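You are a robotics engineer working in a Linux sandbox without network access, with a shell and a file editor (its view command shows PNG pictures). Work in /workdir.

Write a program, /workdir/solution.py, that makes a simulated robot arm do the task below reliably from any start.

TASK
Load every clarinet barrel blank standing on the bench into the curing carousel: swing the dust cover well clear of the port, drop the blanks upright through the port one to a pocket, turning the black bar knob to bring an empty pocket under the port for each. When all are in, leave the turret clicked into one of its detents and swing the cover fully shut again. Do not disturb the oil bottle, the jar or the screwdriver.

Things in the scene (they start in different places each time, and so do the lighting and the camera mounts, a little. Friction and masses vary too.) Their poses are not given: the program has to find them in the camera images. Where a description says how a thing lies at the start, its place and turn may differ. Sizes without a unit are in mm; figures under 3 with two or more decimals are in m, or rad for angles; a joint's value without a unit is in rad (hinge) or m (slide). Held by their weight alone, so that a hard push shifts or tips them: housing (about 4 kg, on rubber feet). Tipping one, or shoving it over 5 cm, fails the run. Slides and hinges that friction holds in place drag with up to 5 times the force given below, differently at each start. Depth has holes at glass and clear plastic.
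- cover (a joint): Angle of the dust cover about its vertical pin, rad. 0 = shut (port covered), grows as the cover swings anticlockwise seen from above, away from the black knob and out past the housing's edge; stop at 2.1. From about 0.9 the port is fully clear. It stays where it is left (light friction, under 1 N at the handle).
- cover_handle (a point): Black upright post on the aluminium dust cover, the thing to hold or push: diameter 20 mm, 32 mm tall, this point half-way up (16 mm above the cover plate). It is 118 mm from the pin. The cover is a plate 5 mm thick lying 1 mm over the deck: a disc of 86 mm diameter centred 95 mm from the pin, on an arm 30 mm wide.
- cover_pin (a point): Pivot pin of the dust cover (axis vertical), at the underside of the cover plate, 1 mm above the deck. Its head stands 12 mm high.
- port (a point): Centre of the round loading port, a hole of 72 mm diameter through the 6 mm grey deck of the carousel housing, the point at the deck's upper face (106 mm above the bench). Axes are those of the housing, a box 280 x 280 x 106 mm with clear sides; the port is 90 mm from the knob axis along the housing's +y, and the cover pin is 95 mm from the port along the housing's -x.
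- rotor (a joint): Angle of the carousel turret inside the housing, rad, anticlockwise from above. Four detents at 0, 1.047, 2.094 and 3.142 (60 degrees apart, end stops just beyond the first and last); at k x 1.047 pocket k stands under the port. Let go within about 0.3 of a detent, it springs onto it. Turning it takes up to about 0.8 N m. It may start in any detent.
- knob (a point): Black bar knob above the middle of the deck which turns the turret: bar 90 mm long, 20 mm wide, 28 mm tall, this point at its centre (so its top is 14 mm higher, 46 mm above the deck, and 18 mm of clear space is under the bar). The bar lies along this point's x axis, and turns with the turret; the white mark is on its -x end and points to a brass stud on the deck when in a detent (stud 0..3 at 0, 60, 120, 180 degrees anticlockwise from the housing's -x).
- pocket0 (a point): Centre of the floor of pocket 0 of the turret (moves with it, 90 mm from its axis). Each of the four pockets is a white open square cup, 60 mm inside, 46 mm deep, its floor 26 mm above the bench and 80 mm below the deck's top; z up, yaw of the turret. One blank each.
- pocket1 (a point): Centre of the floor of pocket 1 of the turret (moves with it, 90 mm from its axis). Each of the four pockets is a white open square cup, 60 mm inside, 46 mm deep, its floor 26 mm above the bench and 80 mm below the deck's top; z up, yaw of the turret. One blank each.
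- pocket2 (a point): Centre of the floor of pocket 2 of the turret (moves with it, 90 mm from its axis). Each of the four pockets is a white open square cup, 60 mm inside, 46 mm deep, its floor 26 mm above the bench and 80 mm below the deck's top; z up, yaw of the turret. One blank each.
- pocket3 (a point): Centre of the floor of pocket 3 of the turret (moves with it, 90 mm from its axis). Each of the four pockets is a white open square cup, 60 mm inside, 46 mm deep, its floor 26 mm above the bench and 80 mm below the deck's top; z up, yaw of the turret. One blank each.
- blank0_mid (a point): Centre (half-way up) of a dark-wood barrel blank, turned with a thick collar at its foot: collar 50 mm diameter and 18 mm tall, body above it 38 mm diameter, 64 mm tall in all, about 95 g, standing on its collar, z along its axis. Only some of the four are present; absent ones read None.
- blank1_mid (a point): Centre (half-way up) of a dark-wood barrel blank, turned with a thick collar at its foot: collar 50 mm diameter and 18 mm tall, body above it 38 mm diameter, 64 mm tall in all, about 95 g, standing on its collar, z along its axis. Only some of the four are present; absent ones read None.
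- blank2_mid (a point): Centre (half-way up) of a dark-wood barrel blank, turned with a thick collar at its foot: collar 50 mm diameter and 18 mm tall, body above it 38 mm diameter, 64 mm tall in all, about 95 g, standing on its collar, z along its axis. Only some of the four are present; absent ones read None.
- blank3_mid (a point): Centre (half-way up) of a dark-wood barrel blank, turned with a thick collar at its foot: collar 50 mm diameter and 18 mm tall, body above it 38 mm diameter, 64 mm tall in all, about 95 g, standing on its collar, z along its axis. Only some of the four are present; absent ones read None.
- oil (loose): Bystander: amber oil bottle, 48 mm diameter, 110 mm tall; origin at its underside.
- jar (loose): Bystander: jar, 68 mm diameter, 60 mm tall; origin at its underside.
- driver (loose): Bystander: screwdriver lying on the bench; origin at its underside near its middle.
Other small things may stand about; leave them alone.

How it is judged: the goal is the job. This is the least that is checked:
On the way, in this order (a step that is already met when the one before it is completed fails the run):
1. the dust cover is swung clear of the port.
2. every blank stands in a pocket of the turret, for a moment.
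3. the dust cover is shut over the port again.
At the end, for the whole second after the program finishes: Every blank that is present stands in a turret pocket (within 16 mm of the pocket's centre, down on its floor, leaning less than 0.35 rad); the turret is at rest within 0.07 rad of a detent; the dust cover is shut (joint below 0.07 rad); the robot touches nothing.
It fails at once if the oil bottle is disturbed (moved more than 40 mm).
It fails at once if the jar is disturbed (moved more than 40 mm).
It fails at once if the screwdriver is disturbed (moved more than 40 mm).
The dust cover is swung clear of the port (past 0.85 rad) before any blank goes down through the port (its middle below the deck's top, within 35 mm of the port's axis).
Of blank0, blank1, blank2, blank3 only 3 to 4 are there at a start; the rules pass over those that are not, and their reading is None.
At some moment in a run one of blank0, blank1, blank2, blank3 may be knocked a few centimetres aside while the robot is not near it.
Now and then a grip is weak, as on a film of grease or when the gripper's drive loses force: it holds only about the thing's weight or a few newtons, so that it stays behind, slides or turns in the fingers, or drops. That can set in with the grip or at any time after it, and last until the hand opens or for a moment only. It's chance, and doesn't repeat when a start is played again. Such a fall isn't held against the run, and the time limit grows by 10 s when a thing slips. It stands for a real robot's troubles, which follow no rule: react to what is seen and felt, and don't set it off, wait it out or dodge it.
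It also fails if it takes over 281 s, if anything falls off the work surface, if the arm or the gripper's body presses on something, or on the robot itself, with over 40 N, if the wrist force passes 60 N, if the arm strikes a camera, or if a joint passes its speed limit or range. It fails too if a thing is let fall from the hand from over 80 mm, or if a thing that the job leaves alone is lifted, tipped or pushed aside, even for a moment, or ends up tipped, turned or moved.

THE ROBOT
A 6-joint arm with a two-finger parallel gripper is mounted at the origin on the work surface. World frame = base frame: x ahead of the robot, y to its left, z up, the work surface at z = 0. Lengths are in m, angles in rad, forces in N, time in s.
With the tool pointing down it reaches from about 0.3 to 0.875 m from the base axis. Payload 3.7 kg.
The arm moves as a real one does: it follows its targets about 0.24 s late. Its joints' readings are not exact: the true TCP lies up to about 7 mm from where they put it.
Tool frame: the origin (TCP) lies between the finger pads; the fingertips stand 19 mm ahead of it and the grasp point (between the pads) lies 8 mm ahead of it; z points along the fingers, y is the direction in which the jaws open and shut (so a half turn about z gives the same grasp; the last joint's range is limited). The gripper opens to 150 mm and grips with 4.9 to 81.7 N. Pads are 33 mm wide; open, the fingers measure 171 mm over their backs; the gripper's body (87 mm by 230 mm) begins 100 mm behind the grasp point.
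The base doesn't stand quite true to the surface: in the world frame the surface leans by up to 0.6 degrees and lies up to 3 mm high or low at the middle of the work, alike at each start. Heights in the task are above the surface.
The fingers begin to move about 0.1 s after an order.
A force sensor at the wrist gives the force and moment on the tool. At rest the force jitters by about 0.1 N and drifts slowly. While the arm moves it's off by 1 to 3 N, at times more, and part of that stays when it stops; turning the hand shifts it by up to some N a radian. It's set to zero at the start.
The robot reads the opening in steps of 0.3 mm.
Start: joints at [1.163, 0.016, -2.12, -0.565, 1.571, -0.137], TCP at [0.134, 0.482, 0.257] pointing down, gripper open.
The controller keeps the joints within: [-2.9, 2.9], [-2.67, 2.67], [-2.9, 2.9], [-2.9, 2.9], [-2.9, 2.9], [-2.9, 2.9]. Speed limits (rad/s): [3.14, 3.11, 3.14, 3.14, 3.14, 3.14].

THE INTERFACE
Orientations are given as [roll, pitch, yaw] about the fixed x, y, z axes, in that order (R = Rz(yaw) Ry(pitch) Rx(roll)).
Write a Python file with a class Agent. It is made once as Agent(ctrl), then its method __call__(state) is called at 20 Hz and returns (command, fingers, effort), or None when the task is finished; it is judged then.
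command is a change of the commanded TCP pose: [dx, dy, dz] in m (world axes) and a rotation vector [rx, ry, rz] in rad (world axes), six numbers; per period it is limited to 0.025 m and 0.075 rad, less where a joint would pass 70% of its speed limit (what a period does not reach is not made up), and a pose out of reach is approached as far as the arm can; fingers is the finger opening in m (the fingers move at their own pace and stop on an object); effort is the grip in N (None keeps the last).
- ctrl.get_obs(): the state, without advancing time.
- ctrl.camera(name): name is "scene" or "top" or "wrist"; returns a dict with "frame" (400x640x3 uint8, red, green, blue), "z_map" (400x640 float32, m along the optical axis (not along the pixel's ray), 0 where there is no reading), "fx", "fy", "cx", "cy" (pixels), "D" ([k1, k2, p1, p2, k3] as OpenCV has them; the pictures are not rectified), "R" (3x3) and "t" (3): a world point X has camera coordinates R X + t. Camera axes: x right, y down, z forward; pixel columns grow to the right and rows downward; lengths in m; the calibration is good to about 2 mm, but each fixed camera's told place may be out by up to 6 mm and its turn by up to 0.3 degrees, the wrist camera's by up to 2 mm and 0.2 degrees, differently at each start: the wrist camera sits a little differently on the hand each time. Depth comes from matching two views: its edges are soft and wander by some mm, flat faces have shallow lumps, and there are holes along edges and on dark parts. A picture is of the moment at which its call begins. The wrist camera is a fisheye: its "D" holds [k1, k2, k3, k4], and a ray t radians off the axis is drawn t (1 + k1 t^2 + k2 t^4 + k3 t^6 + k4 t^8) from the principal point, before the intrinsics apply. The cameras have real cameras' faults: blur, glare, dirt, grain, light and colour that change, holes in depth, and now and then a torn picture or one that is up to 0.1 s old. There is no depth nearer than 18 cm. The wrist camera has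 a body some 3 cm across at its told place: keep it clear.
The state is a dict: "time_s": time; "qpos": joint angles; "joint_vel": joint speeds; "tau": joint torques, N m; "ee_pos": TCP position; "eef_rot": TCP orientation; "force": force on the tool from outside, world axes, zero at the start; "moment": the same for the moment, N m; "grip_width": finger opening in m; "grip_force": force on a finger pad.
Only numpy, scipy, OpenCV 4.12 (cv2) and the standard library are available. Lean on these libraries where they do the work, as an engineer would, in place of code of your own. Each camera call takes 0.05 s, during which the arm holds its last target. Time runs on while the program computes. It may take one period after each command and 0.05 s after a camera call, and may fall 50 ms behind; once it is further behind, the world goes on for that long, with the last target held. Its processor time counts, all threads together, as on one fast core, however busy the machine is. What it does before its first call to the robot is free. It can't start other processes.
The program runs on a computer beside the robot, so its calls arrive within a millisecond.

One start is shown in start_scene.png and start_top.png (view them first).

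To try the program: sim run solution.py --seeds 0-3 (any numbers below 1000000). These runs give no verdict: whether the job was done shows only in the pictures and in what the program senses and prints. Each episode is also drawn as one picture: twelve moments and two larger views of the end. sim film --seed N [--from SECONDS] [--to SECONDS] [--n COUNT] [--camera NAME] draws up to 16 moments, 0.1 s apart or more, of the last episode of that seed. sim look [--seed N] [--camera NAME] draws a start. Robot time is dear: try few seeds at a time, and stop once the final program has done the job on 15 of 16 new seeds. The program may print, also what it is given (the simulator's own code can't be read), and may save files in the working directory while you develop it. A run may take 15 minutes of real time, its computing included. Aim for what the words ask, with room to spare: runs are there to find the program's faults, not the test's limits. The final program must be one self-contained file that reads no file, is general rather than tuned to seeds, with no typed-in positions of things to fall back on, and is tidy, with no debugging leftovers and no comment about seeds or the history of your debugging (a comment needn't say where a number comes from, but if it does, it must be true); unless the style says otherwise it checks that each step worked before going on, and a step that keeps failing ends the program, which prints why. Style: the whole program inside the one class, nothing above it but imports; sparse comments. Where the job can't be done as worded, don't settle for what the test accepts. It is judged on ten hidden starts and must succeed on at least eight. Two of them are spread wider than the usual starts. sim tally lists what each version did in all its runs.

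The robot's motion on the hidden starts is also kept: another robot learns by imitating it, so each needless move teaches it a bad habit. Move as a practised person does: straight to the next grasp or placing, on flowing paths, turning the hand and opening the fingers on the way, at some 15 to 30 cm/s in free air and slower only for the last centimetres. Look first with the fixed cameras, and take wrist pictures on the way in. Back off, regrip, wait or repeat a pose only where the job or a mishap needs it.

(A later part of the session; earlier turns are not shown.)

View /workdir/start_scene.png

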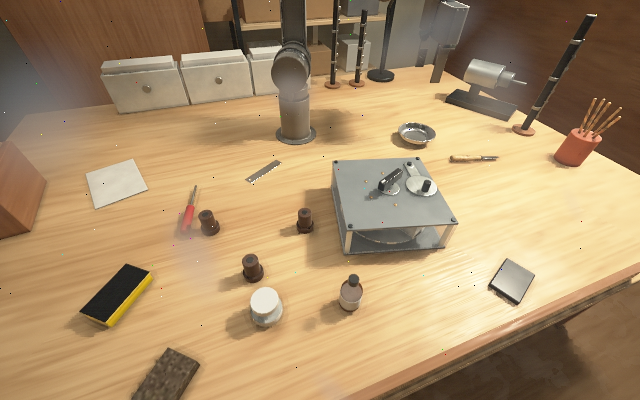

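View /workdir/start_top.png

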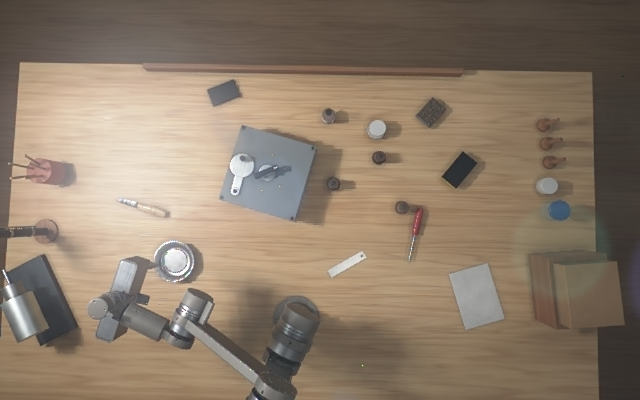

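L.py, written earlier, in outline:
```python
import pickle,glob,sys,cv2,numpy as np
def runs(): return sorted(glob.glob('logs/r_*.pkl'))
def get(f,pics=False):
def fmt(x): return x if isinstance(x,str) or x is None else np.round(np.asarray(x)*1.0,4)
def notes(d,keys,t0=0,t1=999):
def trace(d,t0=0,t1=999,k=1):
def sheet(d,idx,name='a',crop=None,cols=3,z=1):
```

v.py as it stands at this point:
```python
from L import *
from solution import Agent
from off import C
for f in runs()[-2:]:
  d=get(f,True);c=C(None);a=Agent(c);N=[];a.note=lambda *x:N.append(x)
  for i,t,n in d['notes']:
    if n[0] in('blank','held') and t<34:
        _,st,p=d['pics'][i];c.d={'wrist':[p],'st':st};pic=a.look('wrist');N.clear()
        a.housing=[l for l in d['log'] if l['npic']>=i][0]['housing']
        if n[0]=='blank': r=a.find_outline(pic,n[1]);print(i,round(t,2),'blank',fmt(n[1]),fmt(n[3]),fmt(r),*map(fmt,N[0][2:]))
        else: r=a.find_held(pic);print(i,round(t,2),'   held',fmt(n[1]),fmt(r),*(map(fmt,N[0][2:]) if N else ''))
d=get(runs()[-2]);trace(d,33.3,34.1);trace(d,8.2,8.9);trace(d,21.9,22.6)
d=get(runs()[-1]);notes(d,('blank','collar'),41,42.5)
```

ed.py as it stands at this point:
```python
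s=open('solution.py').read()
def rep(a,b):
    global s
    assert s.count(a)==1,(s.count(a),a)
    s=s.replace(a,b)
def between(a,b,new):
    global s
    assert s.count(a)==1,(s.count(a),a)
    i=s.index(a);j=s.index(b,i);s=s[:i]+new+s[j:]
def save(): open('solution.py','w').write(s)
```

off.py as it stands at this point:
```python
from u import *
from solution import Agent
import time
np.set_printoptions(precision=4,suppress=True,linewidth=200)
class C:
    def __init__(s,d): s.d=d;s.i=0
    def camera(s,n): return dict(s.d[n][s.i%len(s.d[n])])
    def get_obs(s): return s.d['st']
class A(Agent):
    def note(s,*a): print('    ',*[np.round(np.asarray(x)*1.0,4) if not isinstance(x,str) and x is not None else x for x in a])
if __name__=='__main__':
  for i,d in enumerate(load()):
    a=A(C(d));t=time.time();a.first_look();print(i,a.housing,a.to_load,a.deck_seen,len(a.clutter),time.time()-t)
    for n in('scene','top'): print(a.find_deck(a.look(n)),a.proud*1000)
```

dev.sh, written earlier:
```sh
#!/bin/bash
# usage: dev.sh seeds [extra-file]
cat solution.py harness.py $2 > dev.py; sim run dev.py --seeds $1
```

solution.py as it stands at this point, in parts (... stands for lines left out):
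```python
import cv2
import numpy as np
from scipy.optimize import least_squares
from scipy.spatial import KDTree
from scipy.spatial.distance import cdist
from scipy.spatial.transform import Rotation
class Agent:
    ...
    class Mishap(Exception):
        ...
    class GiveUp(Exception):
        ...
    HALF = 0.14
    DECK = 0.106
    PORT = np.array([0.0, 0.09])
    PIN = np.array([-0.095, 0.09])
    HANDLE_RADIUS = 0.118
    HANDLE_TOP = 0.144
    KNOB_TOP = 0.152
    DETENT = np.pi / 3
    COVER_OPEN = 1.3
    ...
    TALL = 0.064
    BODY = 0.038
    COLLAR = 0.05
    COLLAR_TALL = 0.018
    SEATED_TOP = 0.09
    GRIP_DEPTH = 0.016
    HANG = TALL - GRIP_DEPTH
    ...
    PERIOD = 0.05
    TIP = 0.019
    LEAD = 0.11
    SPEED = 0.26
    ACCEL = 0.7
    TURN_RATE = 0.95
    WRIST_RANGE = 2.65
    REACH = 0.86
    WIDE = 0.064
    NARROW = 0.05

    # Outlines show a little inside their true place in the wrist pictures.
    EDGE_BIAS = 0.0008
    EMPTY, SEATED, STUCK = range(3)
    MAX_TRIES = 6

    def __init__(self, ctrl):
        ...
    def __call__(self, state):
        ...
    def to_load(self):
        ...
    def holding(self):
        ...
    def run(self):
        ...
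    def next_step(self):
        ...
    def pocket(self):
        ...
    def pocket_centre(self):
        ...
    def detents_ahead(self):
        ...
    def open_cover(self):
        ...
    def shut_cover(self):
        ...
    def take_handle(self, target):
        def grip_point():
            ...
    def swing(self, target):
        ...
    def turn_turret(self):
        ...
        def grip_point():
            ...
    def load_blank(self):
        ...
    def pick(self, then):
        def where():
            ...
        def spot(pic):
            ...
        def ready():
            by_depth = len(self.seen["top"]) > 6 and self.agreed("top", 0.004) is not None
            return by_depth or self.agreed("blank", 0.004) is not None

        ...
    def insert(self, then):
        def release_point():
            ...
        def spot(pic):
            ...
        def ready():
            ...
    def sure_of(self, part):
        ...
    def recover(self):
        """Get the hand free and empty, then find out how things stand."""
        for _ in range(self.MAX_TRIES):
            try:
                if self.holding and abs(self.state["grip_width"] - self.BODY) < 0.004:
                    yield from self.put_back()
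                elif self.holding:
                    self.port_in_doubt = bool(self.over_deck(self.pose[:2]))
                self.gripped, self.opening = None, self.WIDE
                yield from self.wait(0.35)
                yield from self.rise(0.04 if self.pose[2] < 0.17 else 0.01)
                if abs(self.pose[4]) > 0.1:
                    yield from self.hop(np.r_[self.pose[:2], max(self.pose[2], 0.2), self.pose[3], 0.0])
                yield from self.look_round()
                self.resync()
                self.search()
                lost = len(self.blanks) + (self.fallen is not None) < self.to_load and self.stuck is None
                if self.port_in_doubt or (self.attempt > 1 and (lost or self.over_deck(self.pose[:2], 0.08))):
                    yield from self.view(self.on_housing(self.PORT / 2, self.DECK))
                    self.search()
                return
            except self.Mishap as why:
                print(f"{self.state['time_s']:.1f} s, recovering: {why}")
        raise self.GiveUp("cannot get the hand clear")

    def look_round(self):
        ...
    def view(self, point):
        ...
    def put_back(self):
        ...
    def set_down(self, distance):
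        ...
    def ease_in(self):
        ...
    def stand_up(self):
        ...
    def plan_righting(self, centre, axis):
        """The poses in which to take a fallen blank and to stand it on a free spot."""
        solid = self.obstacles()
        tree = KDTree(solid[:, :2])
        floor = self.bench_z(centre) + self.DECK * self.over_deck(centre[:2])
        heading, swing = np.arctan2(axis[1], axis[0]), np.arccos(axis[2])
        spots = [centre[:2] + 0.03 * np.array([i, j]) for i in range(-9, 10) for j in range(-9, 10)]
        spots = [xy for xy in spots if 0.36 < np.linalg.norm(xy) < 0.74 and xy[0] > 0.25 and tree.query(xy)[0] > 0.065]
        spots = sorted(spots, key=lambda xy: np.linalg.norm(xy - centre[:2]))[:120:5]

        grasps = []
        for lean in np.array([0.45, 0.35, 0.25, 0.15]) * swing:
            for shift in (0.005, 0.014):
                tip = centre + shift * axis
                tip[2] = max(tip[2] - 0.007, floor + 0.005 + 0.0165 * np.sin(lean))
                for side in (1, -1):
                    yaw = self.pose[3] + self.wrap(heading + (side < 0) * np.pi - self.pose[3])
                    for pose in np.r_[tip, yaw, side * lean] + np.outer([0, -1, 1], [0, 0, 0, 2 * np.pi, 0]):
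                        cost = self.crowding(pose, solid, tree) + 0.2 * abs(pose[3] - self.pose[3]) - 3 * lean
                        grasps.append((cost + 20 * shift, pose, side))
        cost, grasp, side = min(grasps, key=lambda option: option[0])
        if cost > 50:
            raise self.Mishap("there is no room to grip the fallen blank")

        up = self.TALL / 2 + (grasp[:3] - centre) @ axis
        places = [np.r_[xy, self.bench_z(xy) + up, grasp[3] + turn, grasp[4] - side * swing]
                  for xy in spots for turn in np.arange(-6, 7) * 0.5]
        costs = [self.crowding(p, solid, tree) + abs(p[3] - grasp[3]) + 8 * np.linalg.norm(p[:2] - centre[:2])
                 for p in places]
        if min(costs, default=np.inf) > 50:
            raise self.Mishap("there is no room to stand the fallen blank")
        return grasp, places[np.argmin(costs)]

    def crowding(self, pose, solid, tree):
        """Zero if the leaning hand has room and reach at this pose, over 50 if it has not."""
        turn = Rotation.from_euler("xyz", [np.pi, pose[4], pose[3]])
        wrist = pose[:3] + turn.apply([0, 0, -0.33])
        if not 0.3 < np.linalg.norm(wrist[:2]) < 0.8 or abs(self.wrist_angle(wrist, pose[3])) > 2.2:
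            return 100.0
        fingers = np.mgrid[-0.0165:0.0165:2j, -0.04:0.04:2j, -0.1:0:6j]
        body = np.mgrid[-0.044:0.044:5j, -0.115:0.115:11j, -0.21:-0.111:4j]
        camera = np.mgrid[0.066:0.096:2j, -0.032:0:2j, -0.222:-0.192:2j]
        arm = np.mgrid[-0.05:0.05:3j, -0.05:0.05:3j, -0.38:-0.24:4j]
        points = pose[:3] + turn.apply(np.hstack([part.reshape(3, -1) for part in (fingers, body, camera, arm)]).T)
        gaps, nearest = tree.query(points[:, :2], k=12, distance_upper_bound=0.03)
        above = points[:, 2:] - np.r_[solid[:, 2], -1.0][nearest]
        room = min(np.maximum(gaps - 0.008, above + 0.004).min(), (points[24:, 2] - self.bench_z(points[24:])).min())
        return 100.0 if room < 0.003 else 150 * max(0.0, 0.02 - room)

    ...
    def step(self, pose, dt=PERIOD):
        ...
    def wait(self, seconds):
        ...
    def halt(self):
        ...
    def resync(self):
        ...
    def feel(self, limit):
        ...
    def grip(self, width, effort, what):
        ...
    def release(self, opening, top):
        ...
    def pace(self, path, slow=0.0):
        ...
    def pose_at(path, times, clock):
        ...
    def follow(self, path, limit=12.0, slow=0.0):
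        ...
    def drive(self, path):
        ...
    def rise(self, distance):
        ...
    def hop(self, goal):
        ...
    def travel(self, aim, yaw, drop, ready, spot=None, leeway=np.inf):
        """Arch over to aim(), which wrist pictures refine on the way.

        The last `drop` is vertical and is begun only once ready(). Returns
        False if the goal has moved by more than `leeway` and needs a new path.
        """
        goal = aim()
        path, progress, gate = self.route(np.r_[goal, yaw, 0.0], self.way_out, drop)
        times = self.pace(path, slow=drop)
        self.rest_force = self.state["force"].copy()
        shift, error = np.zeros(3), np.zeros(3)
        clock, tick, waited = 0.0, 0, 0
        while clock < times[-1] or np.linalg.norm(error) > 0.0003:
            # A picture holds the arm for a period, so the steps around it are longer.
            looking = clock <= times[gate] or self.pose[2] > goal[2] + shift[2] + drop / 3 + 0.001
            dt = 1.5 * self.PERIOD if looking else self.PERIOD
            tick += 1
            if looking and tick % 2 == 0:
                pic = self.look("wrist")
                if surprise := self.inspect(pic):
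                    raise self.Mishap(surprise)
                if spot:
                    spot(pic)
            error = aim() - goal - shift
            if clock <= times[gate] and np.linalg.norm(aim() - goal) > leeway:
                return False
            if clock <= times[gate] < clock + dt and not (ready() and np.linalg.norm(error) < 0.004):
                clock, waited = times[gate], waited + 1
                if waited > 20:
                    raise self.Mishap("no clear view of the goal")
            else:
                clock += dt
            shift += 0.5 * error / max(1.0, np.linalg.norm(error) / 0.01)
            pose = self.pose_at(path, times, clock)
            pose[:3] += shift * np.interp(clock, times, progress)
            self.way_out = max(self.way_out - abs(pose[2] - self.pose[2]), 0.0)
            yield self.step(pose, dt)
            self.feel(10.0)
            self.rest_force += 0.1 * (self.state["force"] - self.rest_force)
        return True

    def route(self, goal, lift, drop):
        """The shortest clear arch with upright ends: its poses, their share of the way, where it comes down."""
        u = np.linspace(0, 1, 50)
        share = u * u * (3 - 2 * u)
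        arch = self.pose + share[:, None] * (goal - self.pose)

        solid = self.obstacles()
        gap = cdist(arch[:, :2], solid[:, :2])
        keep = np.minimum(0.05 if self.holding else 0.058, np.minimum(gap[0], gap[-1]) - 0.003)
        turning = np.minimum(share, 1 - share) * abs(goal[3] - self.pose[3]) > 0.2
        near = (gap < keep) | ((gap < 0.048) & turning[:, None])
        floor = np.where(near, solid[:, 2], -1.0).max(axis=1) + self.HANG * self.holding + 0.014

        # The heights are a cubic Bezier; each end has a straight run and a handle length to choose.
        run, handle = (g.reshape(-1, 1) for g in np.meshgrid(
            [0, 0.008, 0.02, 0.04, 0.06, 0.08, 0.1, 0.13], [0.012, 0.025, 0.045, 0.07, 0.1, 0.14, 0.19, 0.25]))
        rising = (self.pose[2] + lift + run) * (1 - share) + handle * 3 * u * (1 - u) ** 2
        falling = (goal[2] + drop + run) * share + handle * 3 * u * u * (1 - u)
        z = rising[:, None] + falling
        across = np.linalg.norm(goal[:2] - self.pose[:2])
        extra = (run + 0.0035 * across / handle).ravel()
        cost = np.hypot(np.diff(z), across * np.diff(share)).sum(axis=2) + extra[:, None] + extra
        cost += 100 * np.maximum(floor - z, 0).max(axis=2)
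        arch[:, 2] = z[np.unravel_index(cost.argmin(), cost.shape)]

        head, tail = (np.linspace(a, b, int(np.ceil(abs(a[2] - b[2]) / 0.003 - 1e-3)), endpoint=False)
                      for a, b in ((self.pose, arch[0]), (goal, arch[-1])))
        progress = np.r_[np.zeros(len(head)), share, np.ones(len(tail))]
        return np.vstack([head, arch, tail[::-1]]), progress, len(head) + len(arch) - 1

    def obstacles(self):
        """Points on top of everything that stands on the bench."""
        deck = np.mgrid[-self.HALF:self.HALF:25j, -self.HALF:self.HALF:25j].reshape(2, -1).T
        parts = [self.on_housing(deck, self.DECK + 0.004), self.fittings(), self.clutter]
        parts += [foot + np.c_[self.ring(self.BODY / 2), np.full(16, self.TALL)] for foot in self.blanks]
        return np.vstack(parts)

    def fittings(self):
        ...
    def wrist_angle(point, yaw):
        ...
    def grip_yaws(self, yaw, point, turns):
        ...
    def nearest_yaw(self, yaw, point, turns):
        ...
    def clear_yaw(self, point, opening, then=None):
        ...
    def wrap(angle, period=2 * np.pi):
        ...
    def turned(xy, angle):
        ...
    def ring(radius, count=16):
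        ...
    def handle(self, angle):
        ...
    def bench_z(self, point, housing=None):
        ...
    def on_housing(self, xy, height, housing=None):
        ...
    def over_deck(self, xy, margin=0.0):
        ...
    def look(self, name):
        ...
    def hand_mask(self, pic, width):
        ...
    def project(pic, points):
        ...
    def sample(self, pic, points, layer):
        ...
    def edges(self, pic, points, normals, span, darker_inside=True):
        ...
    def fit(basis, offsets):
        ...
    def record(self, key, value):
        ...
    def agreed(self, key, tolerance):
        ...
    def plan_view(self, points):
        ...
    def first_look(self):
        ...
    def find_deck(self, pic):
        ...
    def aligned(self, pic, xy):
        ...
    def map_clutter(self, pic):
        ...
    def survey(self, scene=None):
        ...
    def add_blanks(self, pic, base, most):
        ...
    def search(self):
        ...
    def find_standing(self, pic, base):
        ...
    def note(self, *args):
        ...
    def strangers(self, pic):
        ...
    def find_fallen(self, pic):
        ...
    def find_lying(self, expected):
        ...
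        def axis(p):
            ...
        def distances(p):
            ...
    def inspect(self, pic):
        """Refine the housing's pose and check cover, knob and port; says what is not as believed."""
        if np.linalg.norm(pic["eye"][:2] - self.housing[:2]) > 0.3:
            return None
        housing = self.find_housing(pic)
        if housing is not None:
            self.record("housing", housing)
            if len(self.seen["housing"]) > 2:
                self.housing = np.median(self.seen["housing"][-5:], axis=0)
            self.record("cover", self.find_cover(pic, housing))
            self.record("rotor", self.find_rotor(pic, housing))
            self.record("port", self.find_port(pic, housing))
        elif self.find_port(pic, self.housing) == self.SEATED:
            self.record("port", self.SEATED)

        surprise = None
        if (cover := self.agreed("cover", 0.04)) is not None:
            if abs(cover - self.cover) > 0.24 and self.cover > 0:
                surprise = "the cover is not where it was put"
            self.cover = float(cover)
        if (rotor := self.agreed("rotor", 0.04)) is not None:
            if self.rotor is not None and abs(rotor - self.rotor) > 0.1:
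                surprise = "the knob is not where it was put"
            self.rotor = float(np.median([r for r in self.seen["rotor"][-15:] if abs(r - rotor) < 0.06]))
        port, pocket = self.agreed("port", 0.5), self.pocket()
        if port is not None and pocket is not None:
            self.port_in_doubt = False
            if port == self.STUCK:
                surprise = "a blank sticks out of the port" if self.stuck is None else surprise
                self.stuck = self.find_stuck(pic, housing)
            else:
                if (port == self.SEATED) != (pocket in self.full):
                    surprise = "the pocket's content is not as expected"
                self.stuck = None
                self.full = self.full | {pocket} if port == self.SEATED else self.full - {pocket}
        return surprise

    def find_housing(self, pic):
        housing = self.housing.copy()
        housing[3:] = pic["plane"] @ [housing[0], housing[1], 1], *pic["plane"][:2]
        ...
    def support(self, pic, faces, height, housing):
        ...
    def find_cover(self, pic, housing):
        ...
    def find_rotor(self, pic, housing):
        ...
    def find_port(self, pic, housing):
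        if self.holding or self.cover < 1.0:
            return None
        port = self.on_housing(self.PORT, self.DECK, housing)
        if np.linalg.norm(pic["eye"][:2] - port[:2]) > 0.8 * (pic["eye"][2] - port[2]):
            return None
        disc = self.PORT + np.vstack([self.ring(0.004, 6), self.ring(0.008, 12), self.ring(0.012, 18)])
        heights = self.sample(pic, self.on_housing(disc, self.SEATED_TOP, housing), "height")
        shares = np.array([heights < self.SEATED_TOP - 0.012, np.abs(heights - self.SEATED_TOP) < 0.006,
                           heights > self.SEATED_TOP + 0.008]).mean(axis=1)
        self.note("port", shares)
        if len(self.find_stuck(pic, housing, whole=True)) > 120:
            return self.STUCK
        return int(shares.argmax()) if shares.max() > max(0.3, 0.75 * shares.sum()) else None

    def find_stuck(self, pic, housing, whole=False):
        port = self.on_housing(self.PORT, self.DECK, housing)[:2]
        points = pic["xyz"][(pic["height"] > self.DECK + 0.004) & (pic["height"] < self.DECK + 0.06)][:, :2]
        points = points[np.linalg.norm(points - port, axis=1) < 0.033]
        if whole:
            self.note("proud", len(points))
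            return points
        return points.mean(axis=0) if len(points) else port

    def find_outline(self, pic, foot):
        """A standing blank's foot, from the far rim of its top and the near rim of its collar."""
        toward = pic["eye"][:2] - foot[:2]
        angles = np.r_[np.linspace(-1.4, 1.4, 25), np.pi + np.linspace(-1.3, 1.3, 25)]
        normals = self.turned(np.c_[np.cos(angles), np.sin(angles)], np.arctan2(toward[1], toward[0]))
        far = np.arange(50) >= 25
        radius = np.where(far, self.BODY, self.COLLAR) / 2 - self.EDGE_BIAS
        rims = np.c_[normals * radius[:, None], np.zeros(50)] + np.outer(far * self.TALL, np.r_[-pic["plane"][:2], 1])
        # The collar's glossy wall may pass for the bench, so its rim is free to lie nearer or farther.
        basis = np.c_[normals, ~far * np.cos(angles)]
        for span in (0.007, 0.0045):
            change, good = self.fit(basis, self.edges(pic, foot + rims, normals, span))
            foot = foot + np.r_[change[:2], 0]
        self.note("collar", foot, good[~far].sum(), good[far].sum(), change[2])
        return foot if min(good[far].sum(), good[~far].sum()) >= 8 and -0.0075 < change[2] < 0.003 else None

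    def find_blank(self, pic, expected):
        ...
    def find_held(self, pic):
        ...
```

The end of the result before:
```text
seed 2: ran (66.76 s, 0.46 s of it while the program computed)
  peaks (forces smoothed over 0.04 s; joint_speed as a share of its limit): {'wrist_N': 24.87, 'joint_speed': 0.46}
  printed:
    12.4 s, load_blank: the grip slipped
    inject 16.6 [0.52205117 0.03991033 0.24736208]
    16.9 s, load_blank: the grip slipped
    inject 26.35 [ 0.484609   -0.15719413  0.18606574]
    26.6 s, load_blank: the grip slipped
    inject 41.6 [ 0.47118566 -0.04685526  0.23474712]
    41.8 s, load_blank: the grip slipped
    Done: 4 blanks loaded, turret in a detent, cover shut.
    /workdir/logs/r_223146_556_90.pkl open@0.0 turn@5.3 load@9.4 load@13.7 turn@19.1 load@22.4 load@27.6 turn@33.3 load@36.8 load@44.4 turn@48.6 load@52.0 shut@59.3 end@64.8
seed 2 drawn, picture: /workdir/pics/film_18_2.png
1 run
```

```bash
cd /workdir; sim film --seed 2 --from 16.4 --to 19.4 --n 12; cat > v.py <<'E'
from L import *
d=get(runs()[-1],True)
for e in d['ev']: print(*map(fmt,e))
trace(d,11.7,12.5)
T=np.array([p[1]['time_s'] for p in d['pics']]);W=[i for i,p in enumerate(d['pics']) if p[0]=='wrist']
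sheet(d,[min(W,key=lambda i:abs(T[i]-t)) for t in(17.7,19,27.5,42.6,44.3,64.6)])
plot(d)
E
python3 v.py
```

View /workdir/pics/a.png

View /workdir/pics/b.png

```text
picture: /workdir/pics/part_0_2.png
0.0 open_cover 4.0 0.0 None [ 0.5562  0.0905 -0.1419  0.0002 -0.0054  0.0007]
5.3 turn_turret 4.0 1.3 1.226 [ 0.5552  0.0913 -0.1412 -0.0017 -0.0107 -0.0031]
9.45 load_blank 4.0 1.2927 0.0 [ 0.5562  0.0914 -0.1387 -0.0014 -0.009  -0.0026]
13.65 load_blank 4.0 1.292 -0.0046 [ 0.555   0.0938 -0.1372 -0.0003 -0.008  -0.0002]
19.1 turn_turret 3.0 1.297 -0.0104 [ 0.5553  0.0925 -0.1372 -0.0016 -0.0105 -0.0023]
22.4 load_blank 3.0 1.3009 1.0472 [ 0.5554  0.0917 -0.1379 -0.0014 -0.0103 -0.0018]
27.55 load_blank 3.0 1.2747 1.0476 [ 0.555   0.0943 -0.1369 -0.0004 -0.0086  0.0003]
33.3 turn_turret 2.0 1.2747 1.0456 [ 0.5561  0.0949 -0.1417 -0.0017 -0.0096 -0.0001]
36.8 load_blank 2.0 1.2747 2.0944 [ 0.5554  0.0931 -0.1385 -0.0015 -0.0095  0.0003]
44.35 load_blank 2.0 1.2747 2.089 [ 0.5549  0.0938 -0.1385 -0.0017 -0.0111 -0.0017]
48.6 turn_turret 1.0 1.2747 2.0867 [ 0.5547  0.0941 -0.1359 -0.0017 -0.0109 -0.0011]
52.05 load_blank 1.0 1.2747 3.1416 [ 0.5551  0.0925 -0.1399 -0.0015 -0.0103 -0.0008]
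59.3 shut_cover 0.0 1.2935 3.1351 [ 0.5563  0.093  -0.1369 -0.0013 -0.0086 -0.002 ]
64.85 None 0.0 0.0058 3.1384 [ 0.5545  0.0913 -0.1397 -0.0016 -0.0102 -0.0025]
11.70 [ 0.469 -0.117  0.049 -0.059  0.   ] [ 0.4 -0.2  1.8] [-0.6 -0.1 -0.4] -0.01 w 64.1/26 f 0
11.75 [ 0.469 -0.117  0.049 -0.059  0.   ] [ 0.4 -0.1  1.5] [-0.4 -0.3 -0. ] -0.01 w 60.2/26 f 0
11.80 [ 0.469 -0.117  0.049 -0.059  0.   ] [ 0.6 -0.   1.5] [-0.9 -0.3  0.2] -0.0 w 53.0/26 f 0
11.85 [ 0.469 -0.117  0.049 -0.059  0.   ] [0.7 0.  1.6] [-0.3 -0.6  0.4] -0.01 w 44.7/26 f 0
11.90 [ 0.469 -0.117  0.049 -0.059  0.   ] [0.8 0.1 1.7] [-0.9 -1.9 -0.3] -0.01 w 37.5/26 f 15
11.95 [ 0.469 -0.117  0.051 -0.059  0.   ] [ 0.8  0.2 -0.8] [-1.4 -0.5  2.8] -0.01 w 37.5/26 f 15
12.00 [ 0.469 -0.117  0.056 -0.059  0.   ] [ 0.8  0.2 -6.3] [-1.9 -0.4  4.2] -0.01 w 37.5/26 f 15
12.10 [ 0.469 -0.117  0.066 -0.059  0.   ] [  0.3   0.4 -16.1] [-0.2 -0.4 -0.9] -0.0 w 37.5/26 f 11
12.15 [ 0.469 -0.117  0.08  -0.059  0.   ] [ -0.8   0.8 -29.4] [-0.2  0.1 -1.7] -0.01 w 37.8/26 f 8
12.25 [ 0.469 -0.117  0.098 -0.059  0.   ] [ -1.9   1.3 -40.2] [ 0.4 -0.6 -2.1] -0.01 w 37.5/26 f 8
12.30 [ 0.469 -0.116  0.117 -0.059  0.   ] [ -1.5   0.7 -53.1] [-0.3 -0.7 -0.4] -0.01 w 36.1/26 f 0
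12.40 [ 0.469 -0.116  0.117 -0.059  0.   ] [ -1.1   0.6 -34.6] [-1.   1.1  0.3] -0.01 w 27.1/64 f 0
12.45 [ 0.469 -0.116  0.117 -0.059  0.   ] [ -0.1   0.2 -22.8] [ 0.1 -0.8  0.4] -0.01 w 26.5/64 f 0
12.50 [ 0.469 -0.116  0.117 -0.059  0.   ] [  1.1  -0.1 -10.8] [-0.3 -2.5  1. ] -0.01 w 26.2/64 f 0
```

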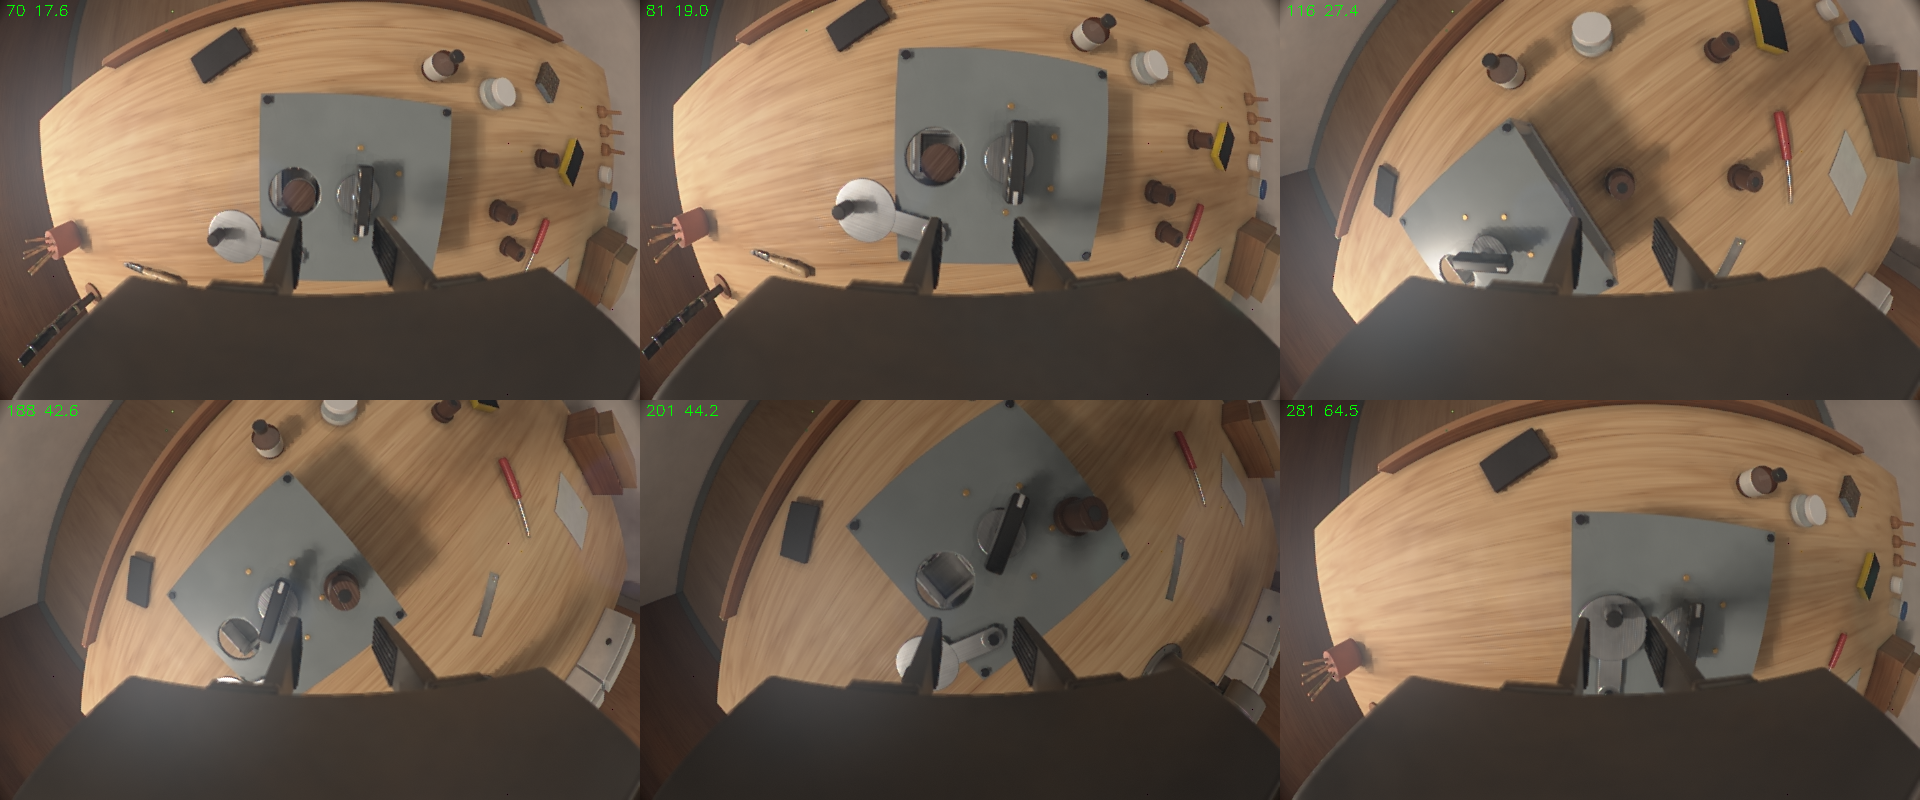

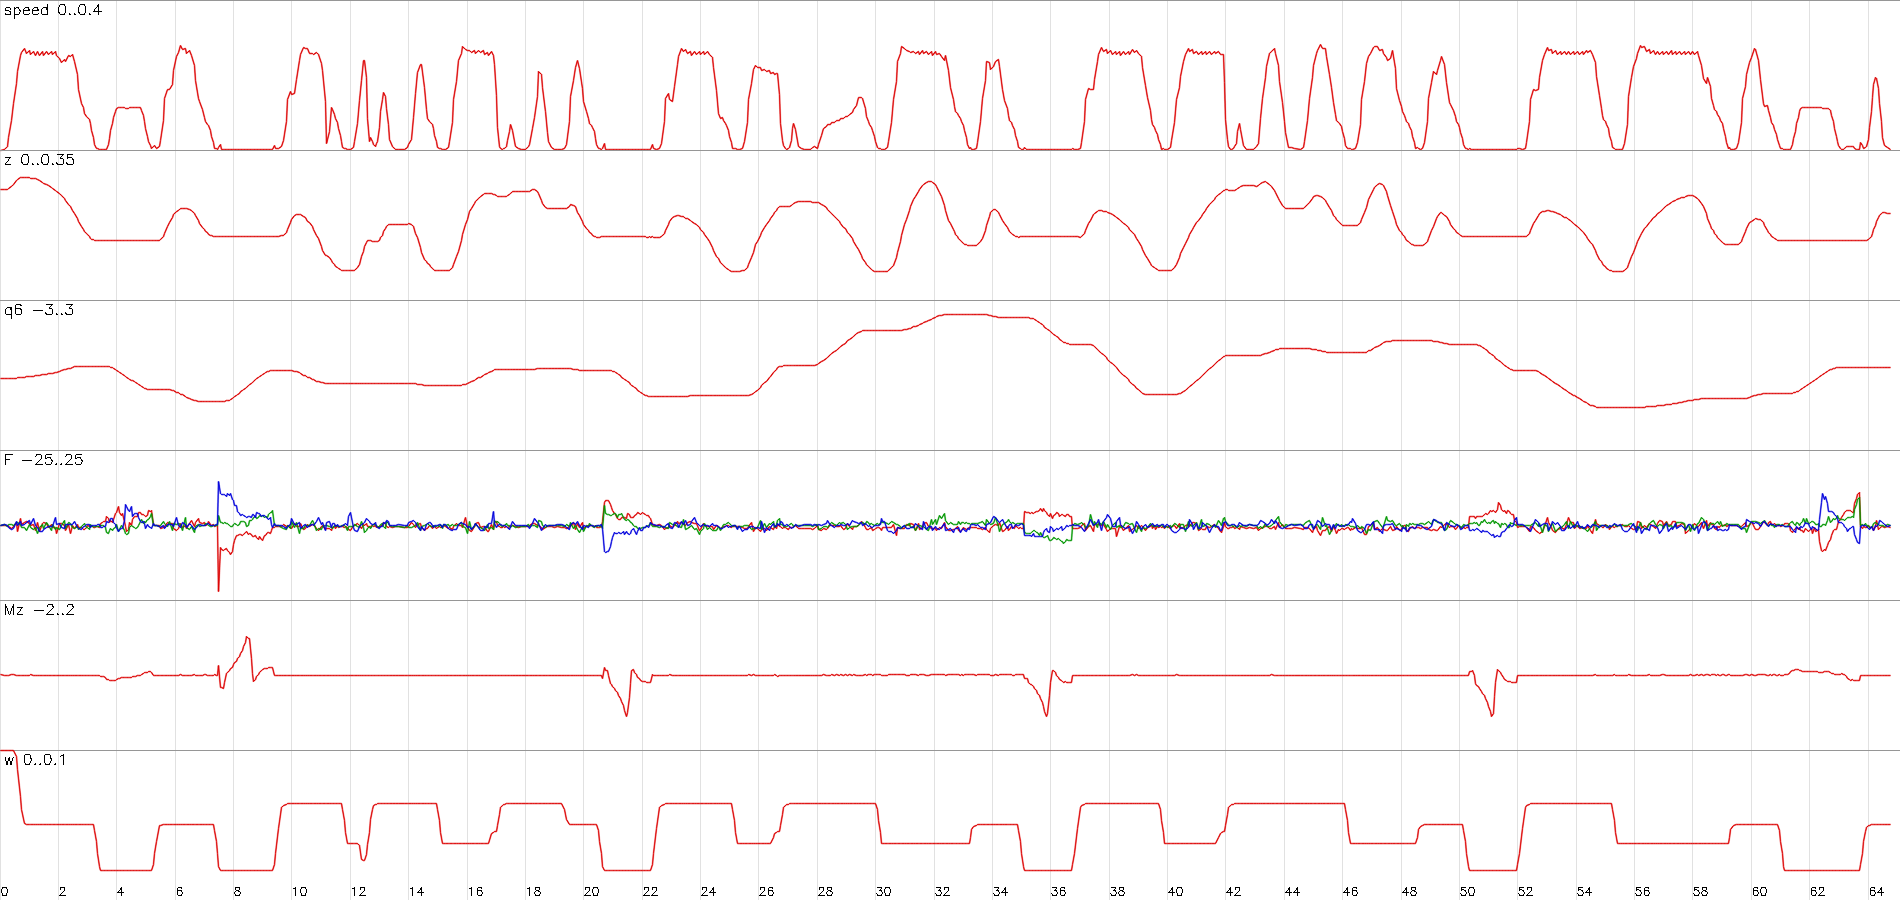

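```bash
cd /workdir; python3 - <<'E'
from ed import *
rep('''        arch = self.pose + share[:, None] * (goal - self.pose)

        solid''','''        arch = self.pose + share[:, None] * (goal - self.pose)
        if self.holding and not lift + drop > 0.1:
            arch[:, :2] = self.skirt(goal[:2], share)

        solid''')
rep('''        across = np.linalg.norm(goal[:2] - self.pose[:2])
        extra = (run + 0.0035 * across / handle).ravel()
        cost = np.hypot(np.diff(z), across * np.diff(share))''','''        across = np.linalg.norm(np.diff(arch[:, :2], axis=0), axis=1)
        extra = (run + 0.0035 * across.sum() / handle).ravel()
        cost = np.hypot(np.diff(z), across)''')
rep('''    def obstacles(self):''','''    def skirt(self, goal, share):
        """A short curve over the bench that carries a blank past the knob and other things, not over them."""
        start = self.pose[:2]
        pulls = np.mgrid[-0.2:0.2:17j, -0.2:0.2:17j].reshape(2, -1).T
        pulls = np.vstack([(start + goal) / 2, goal + pulls])[:, None]
        t = share[:, None]
        curves = (1 - t) ** 2 * start + 2 * t * (1 - t) * pulls + t ** 2 * goal
        solid = self.obstacles()
        height = solid[:, 2] - self.bench_z(solid)
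        tall = solid[height > np.where(self.over_deck(solid[:, :2], 0.01), self.DECK + 0.02, 0.04), :2]
        gaps = KDTree(tall).query(curves, distance_upper_bound=0.06)[0]
        keep = np.minimum(0.053, np.minimum(gaps[0, 0], gaps[0, -1]) - 0.001)
        radii = np.linalg.norm(curves, axis=2)
        cost = np.linalg.norm(np.diff(curves, axis=1), axis=2).sum(axis=1) + 0.15 * (gaps < keep).any(axis=1)
        cost += (radii.min(axis=1) < min(0.33, radii[0].min())) | (radii.max(axis=1) > max(0.8, radii[0].max()))
        return curves[cost.argmin()]

    def obstacles(self):''')
between("                if self.holding and abs(","                return\n            except",'''                dropped = self.holding and abs(self.state["grip_width"] - self.BODY) > 0.004
                if self.holding and not dropped:
                    yield from self.put_back()
                self.gripped, self.opening = None, self.WIDE
                yield from self.wait(0.4)
                if not dropped or self.pose[2] < 0.1 + 0.06 * self.over_deck(self.pose[:2]):
                    yield from self.rise(0.04)
                if abs(self.pose[4]) > 0.1:
                    yield from self.hop(np.r_[self.pose[:2], max(self.pose[2], 0.2), self.pose[3], 0.0])
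                yield from self.look_round()
                self.resync()
                self.search()
                lost = len(self.blanks) + (self.fallen is not None) + (self.stuck is not None) < self.to_load
                at_housing = self.over_deck(self.pose[:2], 0.08)
                if self.port_in_doubt or sum([lost, bool(at_housing), self.attempt > 1]) > 1:
                    yield from self.view(self.on_housing(self.PORT / 2, self.DECK))
                    self.search()
''')
between("            if port == self.STUCK:","        return surprise",'''            if port == self.STUCK:
                surprise = "a blank sticks out of the port" if self.stuck is None else surprise
                proud = self.in_port(pic, housing, self.DECK + 0.004, self.DECK + 0.06)
                self.stuck = proud.mean(axis=0) if len(proud) else self.on_housing(self.PORT, self.DECK)[:2]
            else:
                if (port == self.SEATED) != (pocket in self.full):
                    surprise = "the pocket's content is not as expected"
                    face = self.in_port(pic, housing, self.SEATED_TOP - 0.004, self.SEATED_TOP + 0.004)
                    if port == self.SEATED and len(face) and face.var(axis=0).sum() > 0.0162 ** 2:
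                        raise self.GiveUp("a dropped blank lies collar up in its pocket, out of the fingers' reach")
                self.stuck = None
                self.full = self.full | {pocket} if port == self.SEATED else self.full - {pocket}
''')
rep('''        elif self.find_port(pic, self.housing) == self.SEATED:
            self.record("port", self.SEATED)
''','''        elif self.find_port(pic, housing := self.housing) == self.SEATED:
            self.record("port", self.SEATED)
''')
rep("len(self.find_stuck(pic, housing, whole=True)) > 120","len(self.in_port(pic, housing, self.DECK + 0.004, self.DECK + 0.06)) > 120")
between("    def find_stuck(","    def find_outline(",'''    def in_port(self, pic, housing, low, high):
        """The xy of what is seen inside the port's circle between two heights."""
        points = pic["xyz"][(pic["height"] > low) & (pic["height"] < high)][:, :2]
        return points[np.linalg.norm(points - self.on_housing(self.PORT, self.DECK, housing)[:2], axis=1) < 0.033]

''')
save()
E
cat > v.py <<'E'
from L import *
from solution import Agent
from off import C
d=get(runs()[-1],True);c=C(None);a=Agent(c)
for i,t,n in d['notes']:
    if n[0]=='port' and n[1][1]>.3:
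        _,st,p=d['pics'][i];c.d={'wrist':[p],'st':st};pic=a.look('wrist');h=[l for l in d['log'] if l['npic']>=i][0]['housing']
        f=a.in_port(pic,h,.086,.094);print(i,round(t,1),fmt(n[1]),len(f),f.var(axis=0).sum()**.5,len(a.in_port(pic,h,.11,.166)))
notes(d,('blank','collar'),10,11.7)
E
python3 v.py
cat > inj2.py <<'E'

H=Agent
class Agent(H):
    # lays the first blank on its side on the bench, the second on the deck
    n=0
    def insert(s,then):
        if s.n<2 and len(s.full)==s.n:
            s.n+=1
            if s.n==1: g=np.r_[s.pose[:2]+[-.02,-.02],s.pose[2]+.035,s.pose[3],-1.0]
            else: g=np.r_[s.on_housing([.085,-.03],.185),s.nearest_yaw(s.housing[2]+1.57,s.housing,[0]),-.95]
            yield from s.hop(g)
            s.opening=.06
            yield from s.wait(.4)
            raise s.Mishap('injected')
        yield from super().insert(then)
E
./dev.sh 3 inj2.py
```

```text
69 17.6 [0. 1. 0.] 807 0.016964402 0
70 17.6 [0. 1. 0.] 829 0.017117668 0
71 17.8 [0. 1. 0.] 814 0.016926741 0
74 18.0 [0. 1. 0.] 828 0.017052999 0
75 18.1 [0. 1. 0.] 829 0.017161768 0
76 18.3 [0. 1. 0.] 810 0.017045552 0
77 18.4 [0. 1. 0.] 904 0.017169775 0
78 18.6 [0. 1. 0.] 969 0.01704229 0
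79 18.8 [0. 1. 0.] 1129 0.017092653 0
80 18.9 [0. 1. 0.] 1113 0.01697477 0
81 19.0 [0. 1. 0.] 1110 0.017054647 0
84 19.2 [0. 1. 0.] 1120 0.017043961 0
85 19.4 [0. 1. 0.] 1111 0.0170378 0
86 19.6 [0. 1. 0.] 1051 0.017134648 0
87 19.7 [0. 1. 0.] 1023 0.017091392 0
88 19.9 [0. 1. 0.] 1043 0.017061453 0
89 20.0 [0. 1. 0.] 1057 0.016493078 0
149 33.4 [0.     0.8889 0.    ] 1082 0.01352703 25
150 33.5 [0. 1. 0.] 1039 0.013191307 4
151 33.6 [0. 1. 0.] 966 0.013383676 5
152 33.8 [0. 1. 0.] 779 0.013451907 0
153 34.0 [0. 1. 0.] 546 0.0129633425 0
224 48.6 [0.     0.9722 0.    ] 1069 0.01334248 8
225 48.8 [0. 1. 0.] 1059 0.013277791 4
226 49.0 [0. 1. 0.] 974 0.013466603 1
227 49.1 [0. 1. 0.] 780 0.013198698 2
228 49.2 [0. 1. 0.] 629 0.013461481 2
229 49.4 [0.     0.5833 0.    ] 269 0.011056134 9
273 59.4 [0. 1. 0.] 1044 0.01334005 11
274 59.5 [0. 1. 0.] 1018 0.013147453 4
275 59.7 [0.     0.9444 0.    ] 814 0.01322671 2
276 59.9 [0. 1. 0.] 661 0.012820267 0
37 10.3 collar [ 0.4698 -0.116  -0.    ] 9.0 25.0 0.001
37 10.3 blank [ 0.4721 -0.1143 -0.    ] 1.0 [ 0.4698 -0.116  -0.    ]
38 10.45 collar [ 0.4699 -0.1169  0.    ] 1.0 17.0 0.0023
38 10.45 blank [ 0.4721 -0.1158  0.    ] 1.0 None
39 10.6 collar [ 0.475  -0.1184  0.0001] 9.0 4.0 -0.0003
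39 10.6 blank [ 0.4783 -0.123   0.0001] 1.0 None
40 10.75 collar [ 0.4801 -0.1096  0.0001] 6.0 1.0 -0.0047
40 10.75 blank [ 0.4841 -0.1133  0.0001] 1.0 None
41 10.9 collar [ 0.4693 -0.122   0.0004] 14.0 11.0 -0.0053
41 10.9 blank [ 0.4716 -0.1147  0.0004] 1.0 [ 0.4693 -0.122   0.0004]
42 11.05 collar [ 0.4692 -0.1168  0.0005] 25.0 21.0 -0.0035
42 11.05 blank [ 0.4715 -0.1166  0.0005] 1.0 [ 0.4692 -0.1168  0.0005]
43 11.2 collar [ 0.4695 -0.1168  0.0005] 25.0 25.0 -0.0036
43 11.2 blank [ 0.4714 -0.1164  0.0005] 1.0 [ 0.4695 -0.1168  0.0005]
seed 3: stopped at 30.72 s: the arm or the gripper's body pressed on something with over 40 N (gripper body/arm wrist3 on table_c0) (30.72 s)
  peaks (forces smoothed over 0.04 s; joint_speed as a share of its limit): {'wrist_N': 42.61, 'joint_speed': 0.55}
  printed:
    15.6 s, load_blank: injected
seed 3 drawn, picture: /workdir/pics/film_19_3.png
1 run
```

```bash
cd /workdir; sim film --seed 3 --from 13 --to 30.7 --n 16
```

View /workdir/pics/film_19_3.png

```text
picture: /workdir/pics/part_1_3.png
```

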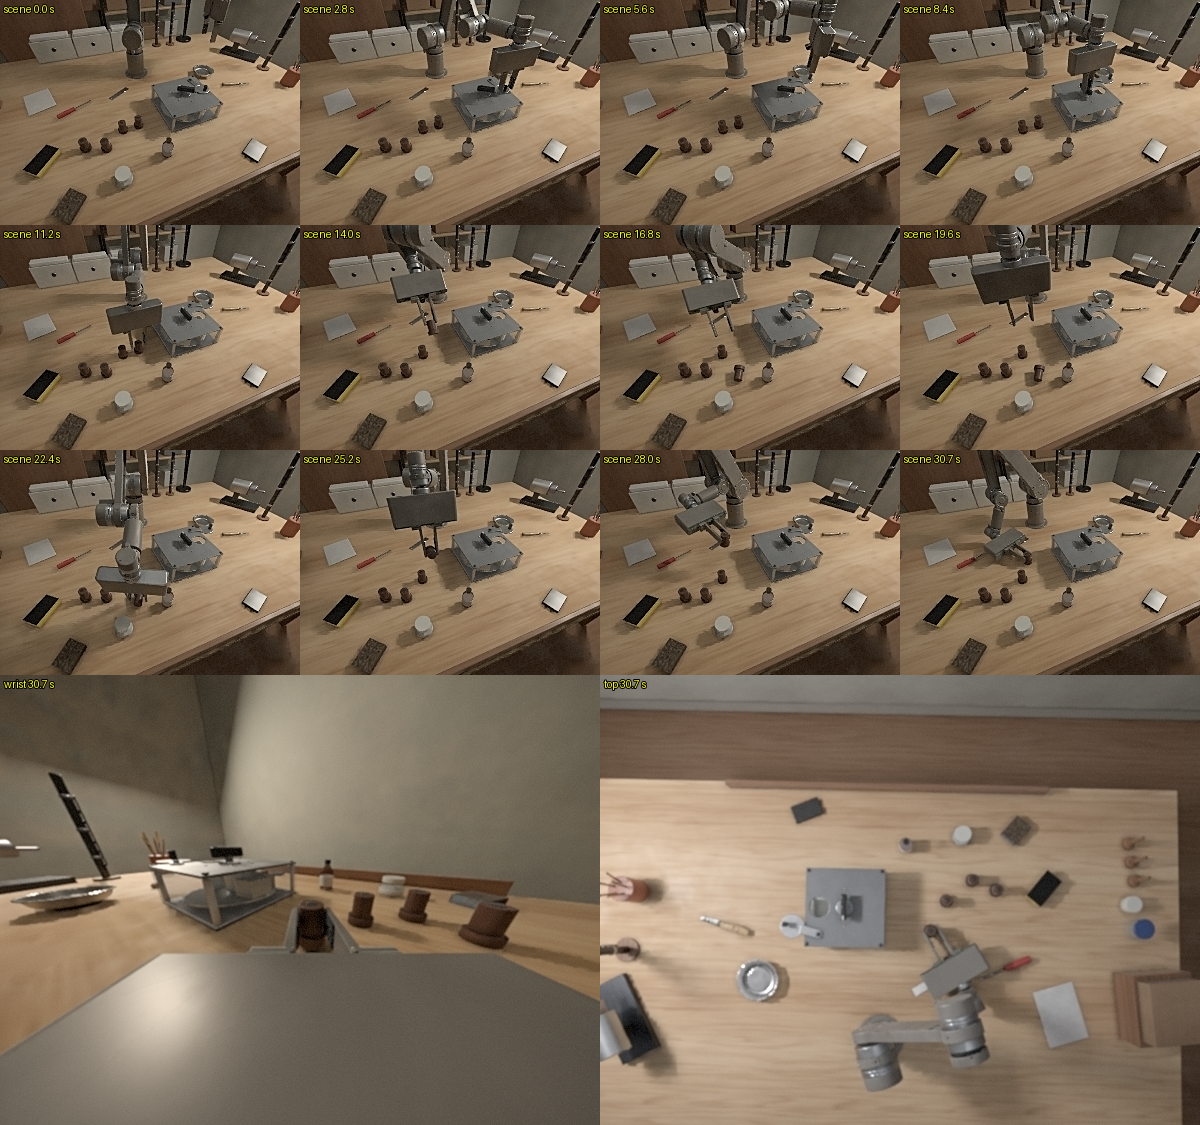

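View /workdir/pics/part_1_3.png

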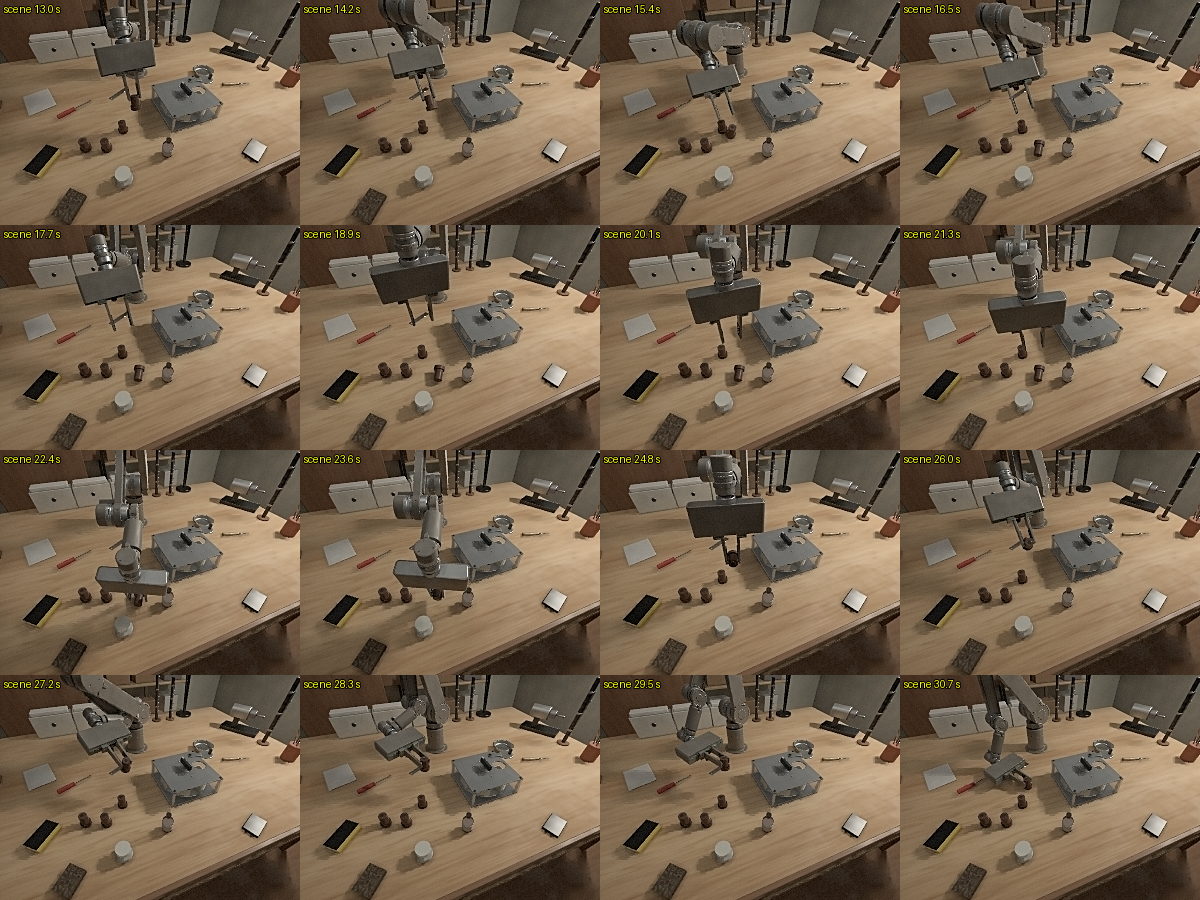

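```bash
cd /workdir; python3 - <<'E'
from ed import *
between("        up = self.TALL / 2 +","        costs = [",'''        # Past the hand's steepest lean, the blank is left to rock onto its foot.
        left = max(swing - abs(grasp[4]) - self.MAX_LEAN, 0.0)
        up = (self.TALL / 2 + (grasp[:3] - centre) @ axis) * np.cos(left) + self.COLLAR / 2 * np.sin(left)
        places = [np.r_[xy, self.bench_z(xy) + up, grasp[3] + turn, grasp[4] - side * (swing - left)]
                  for xy in spots for turn in np.arange(-6, 7) * 0.5]
''')
rep("np.array([0.45, 0.35, 0.25, 0.15]) * swing","np.array([0.45, 0.35, 0.25, 0.17]) * swing")
rep("    REACH = 0.86\n","    REACH = 0.86\n    MAX_LEAN = 1.03\n")
rep("arm = np.mgrid[-0.05:0.05:3j, -0.05:0.05:3j, -0.38:-0.24:4j]","arm = np.mgrid[-0.075:0.075:5j, -0.075:0.075:5j, -0.4:-0.25:4j]")
rep("if self.holding and not lift + drop > 0.1:","if low:")
rep("def route(self, goal, lift, drop):","def route(self, goal, lift, drop, low=False):")
rep("self.way_out, drop)","self.way_out, drop, low=self.holding)")
rep('''            by_depth = len(self.seen["top"]) > 6 and self.agreed("top", 0.004) is not None
            return by_depth or self.agreed("blank", 0.004) is not None
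''','''            return any(self.agreed(key, 0.008) is not None for key in ("blank", "top"))
''')
rep("0.0162 ** 2","0.0155 ** 2")
save()
E
./dev.sh 3 inj2.py
```

```text
seed 3: ran (96.97 s, 0.47 s of it while the program computed)
  peaks (forces smoothed over 0.04 s; joint_speed as a share of its limit): {'wrist_N': 24.46, 'joint_speed': 0.5}
  printed:
    15.6 s, load_blank: injected
    47.3 s, load_blank: injected
    Done: 4 blanks loaded, turret in a detent, cover shut.
    /workdir/logs/r_223522_472_135.pkl open@0.0 turn@5.0 load@8.8 stan@19.3 load@31.4 turn@37.0 load@40.4 stan@50.3 load@63.1 turn@67.4 load@70.9 turn@78.3 load@81.8 shut@89.5 end@95.1
seed 3 drawn, picture: /workdir/pics/film_20_3.png
1 run
```

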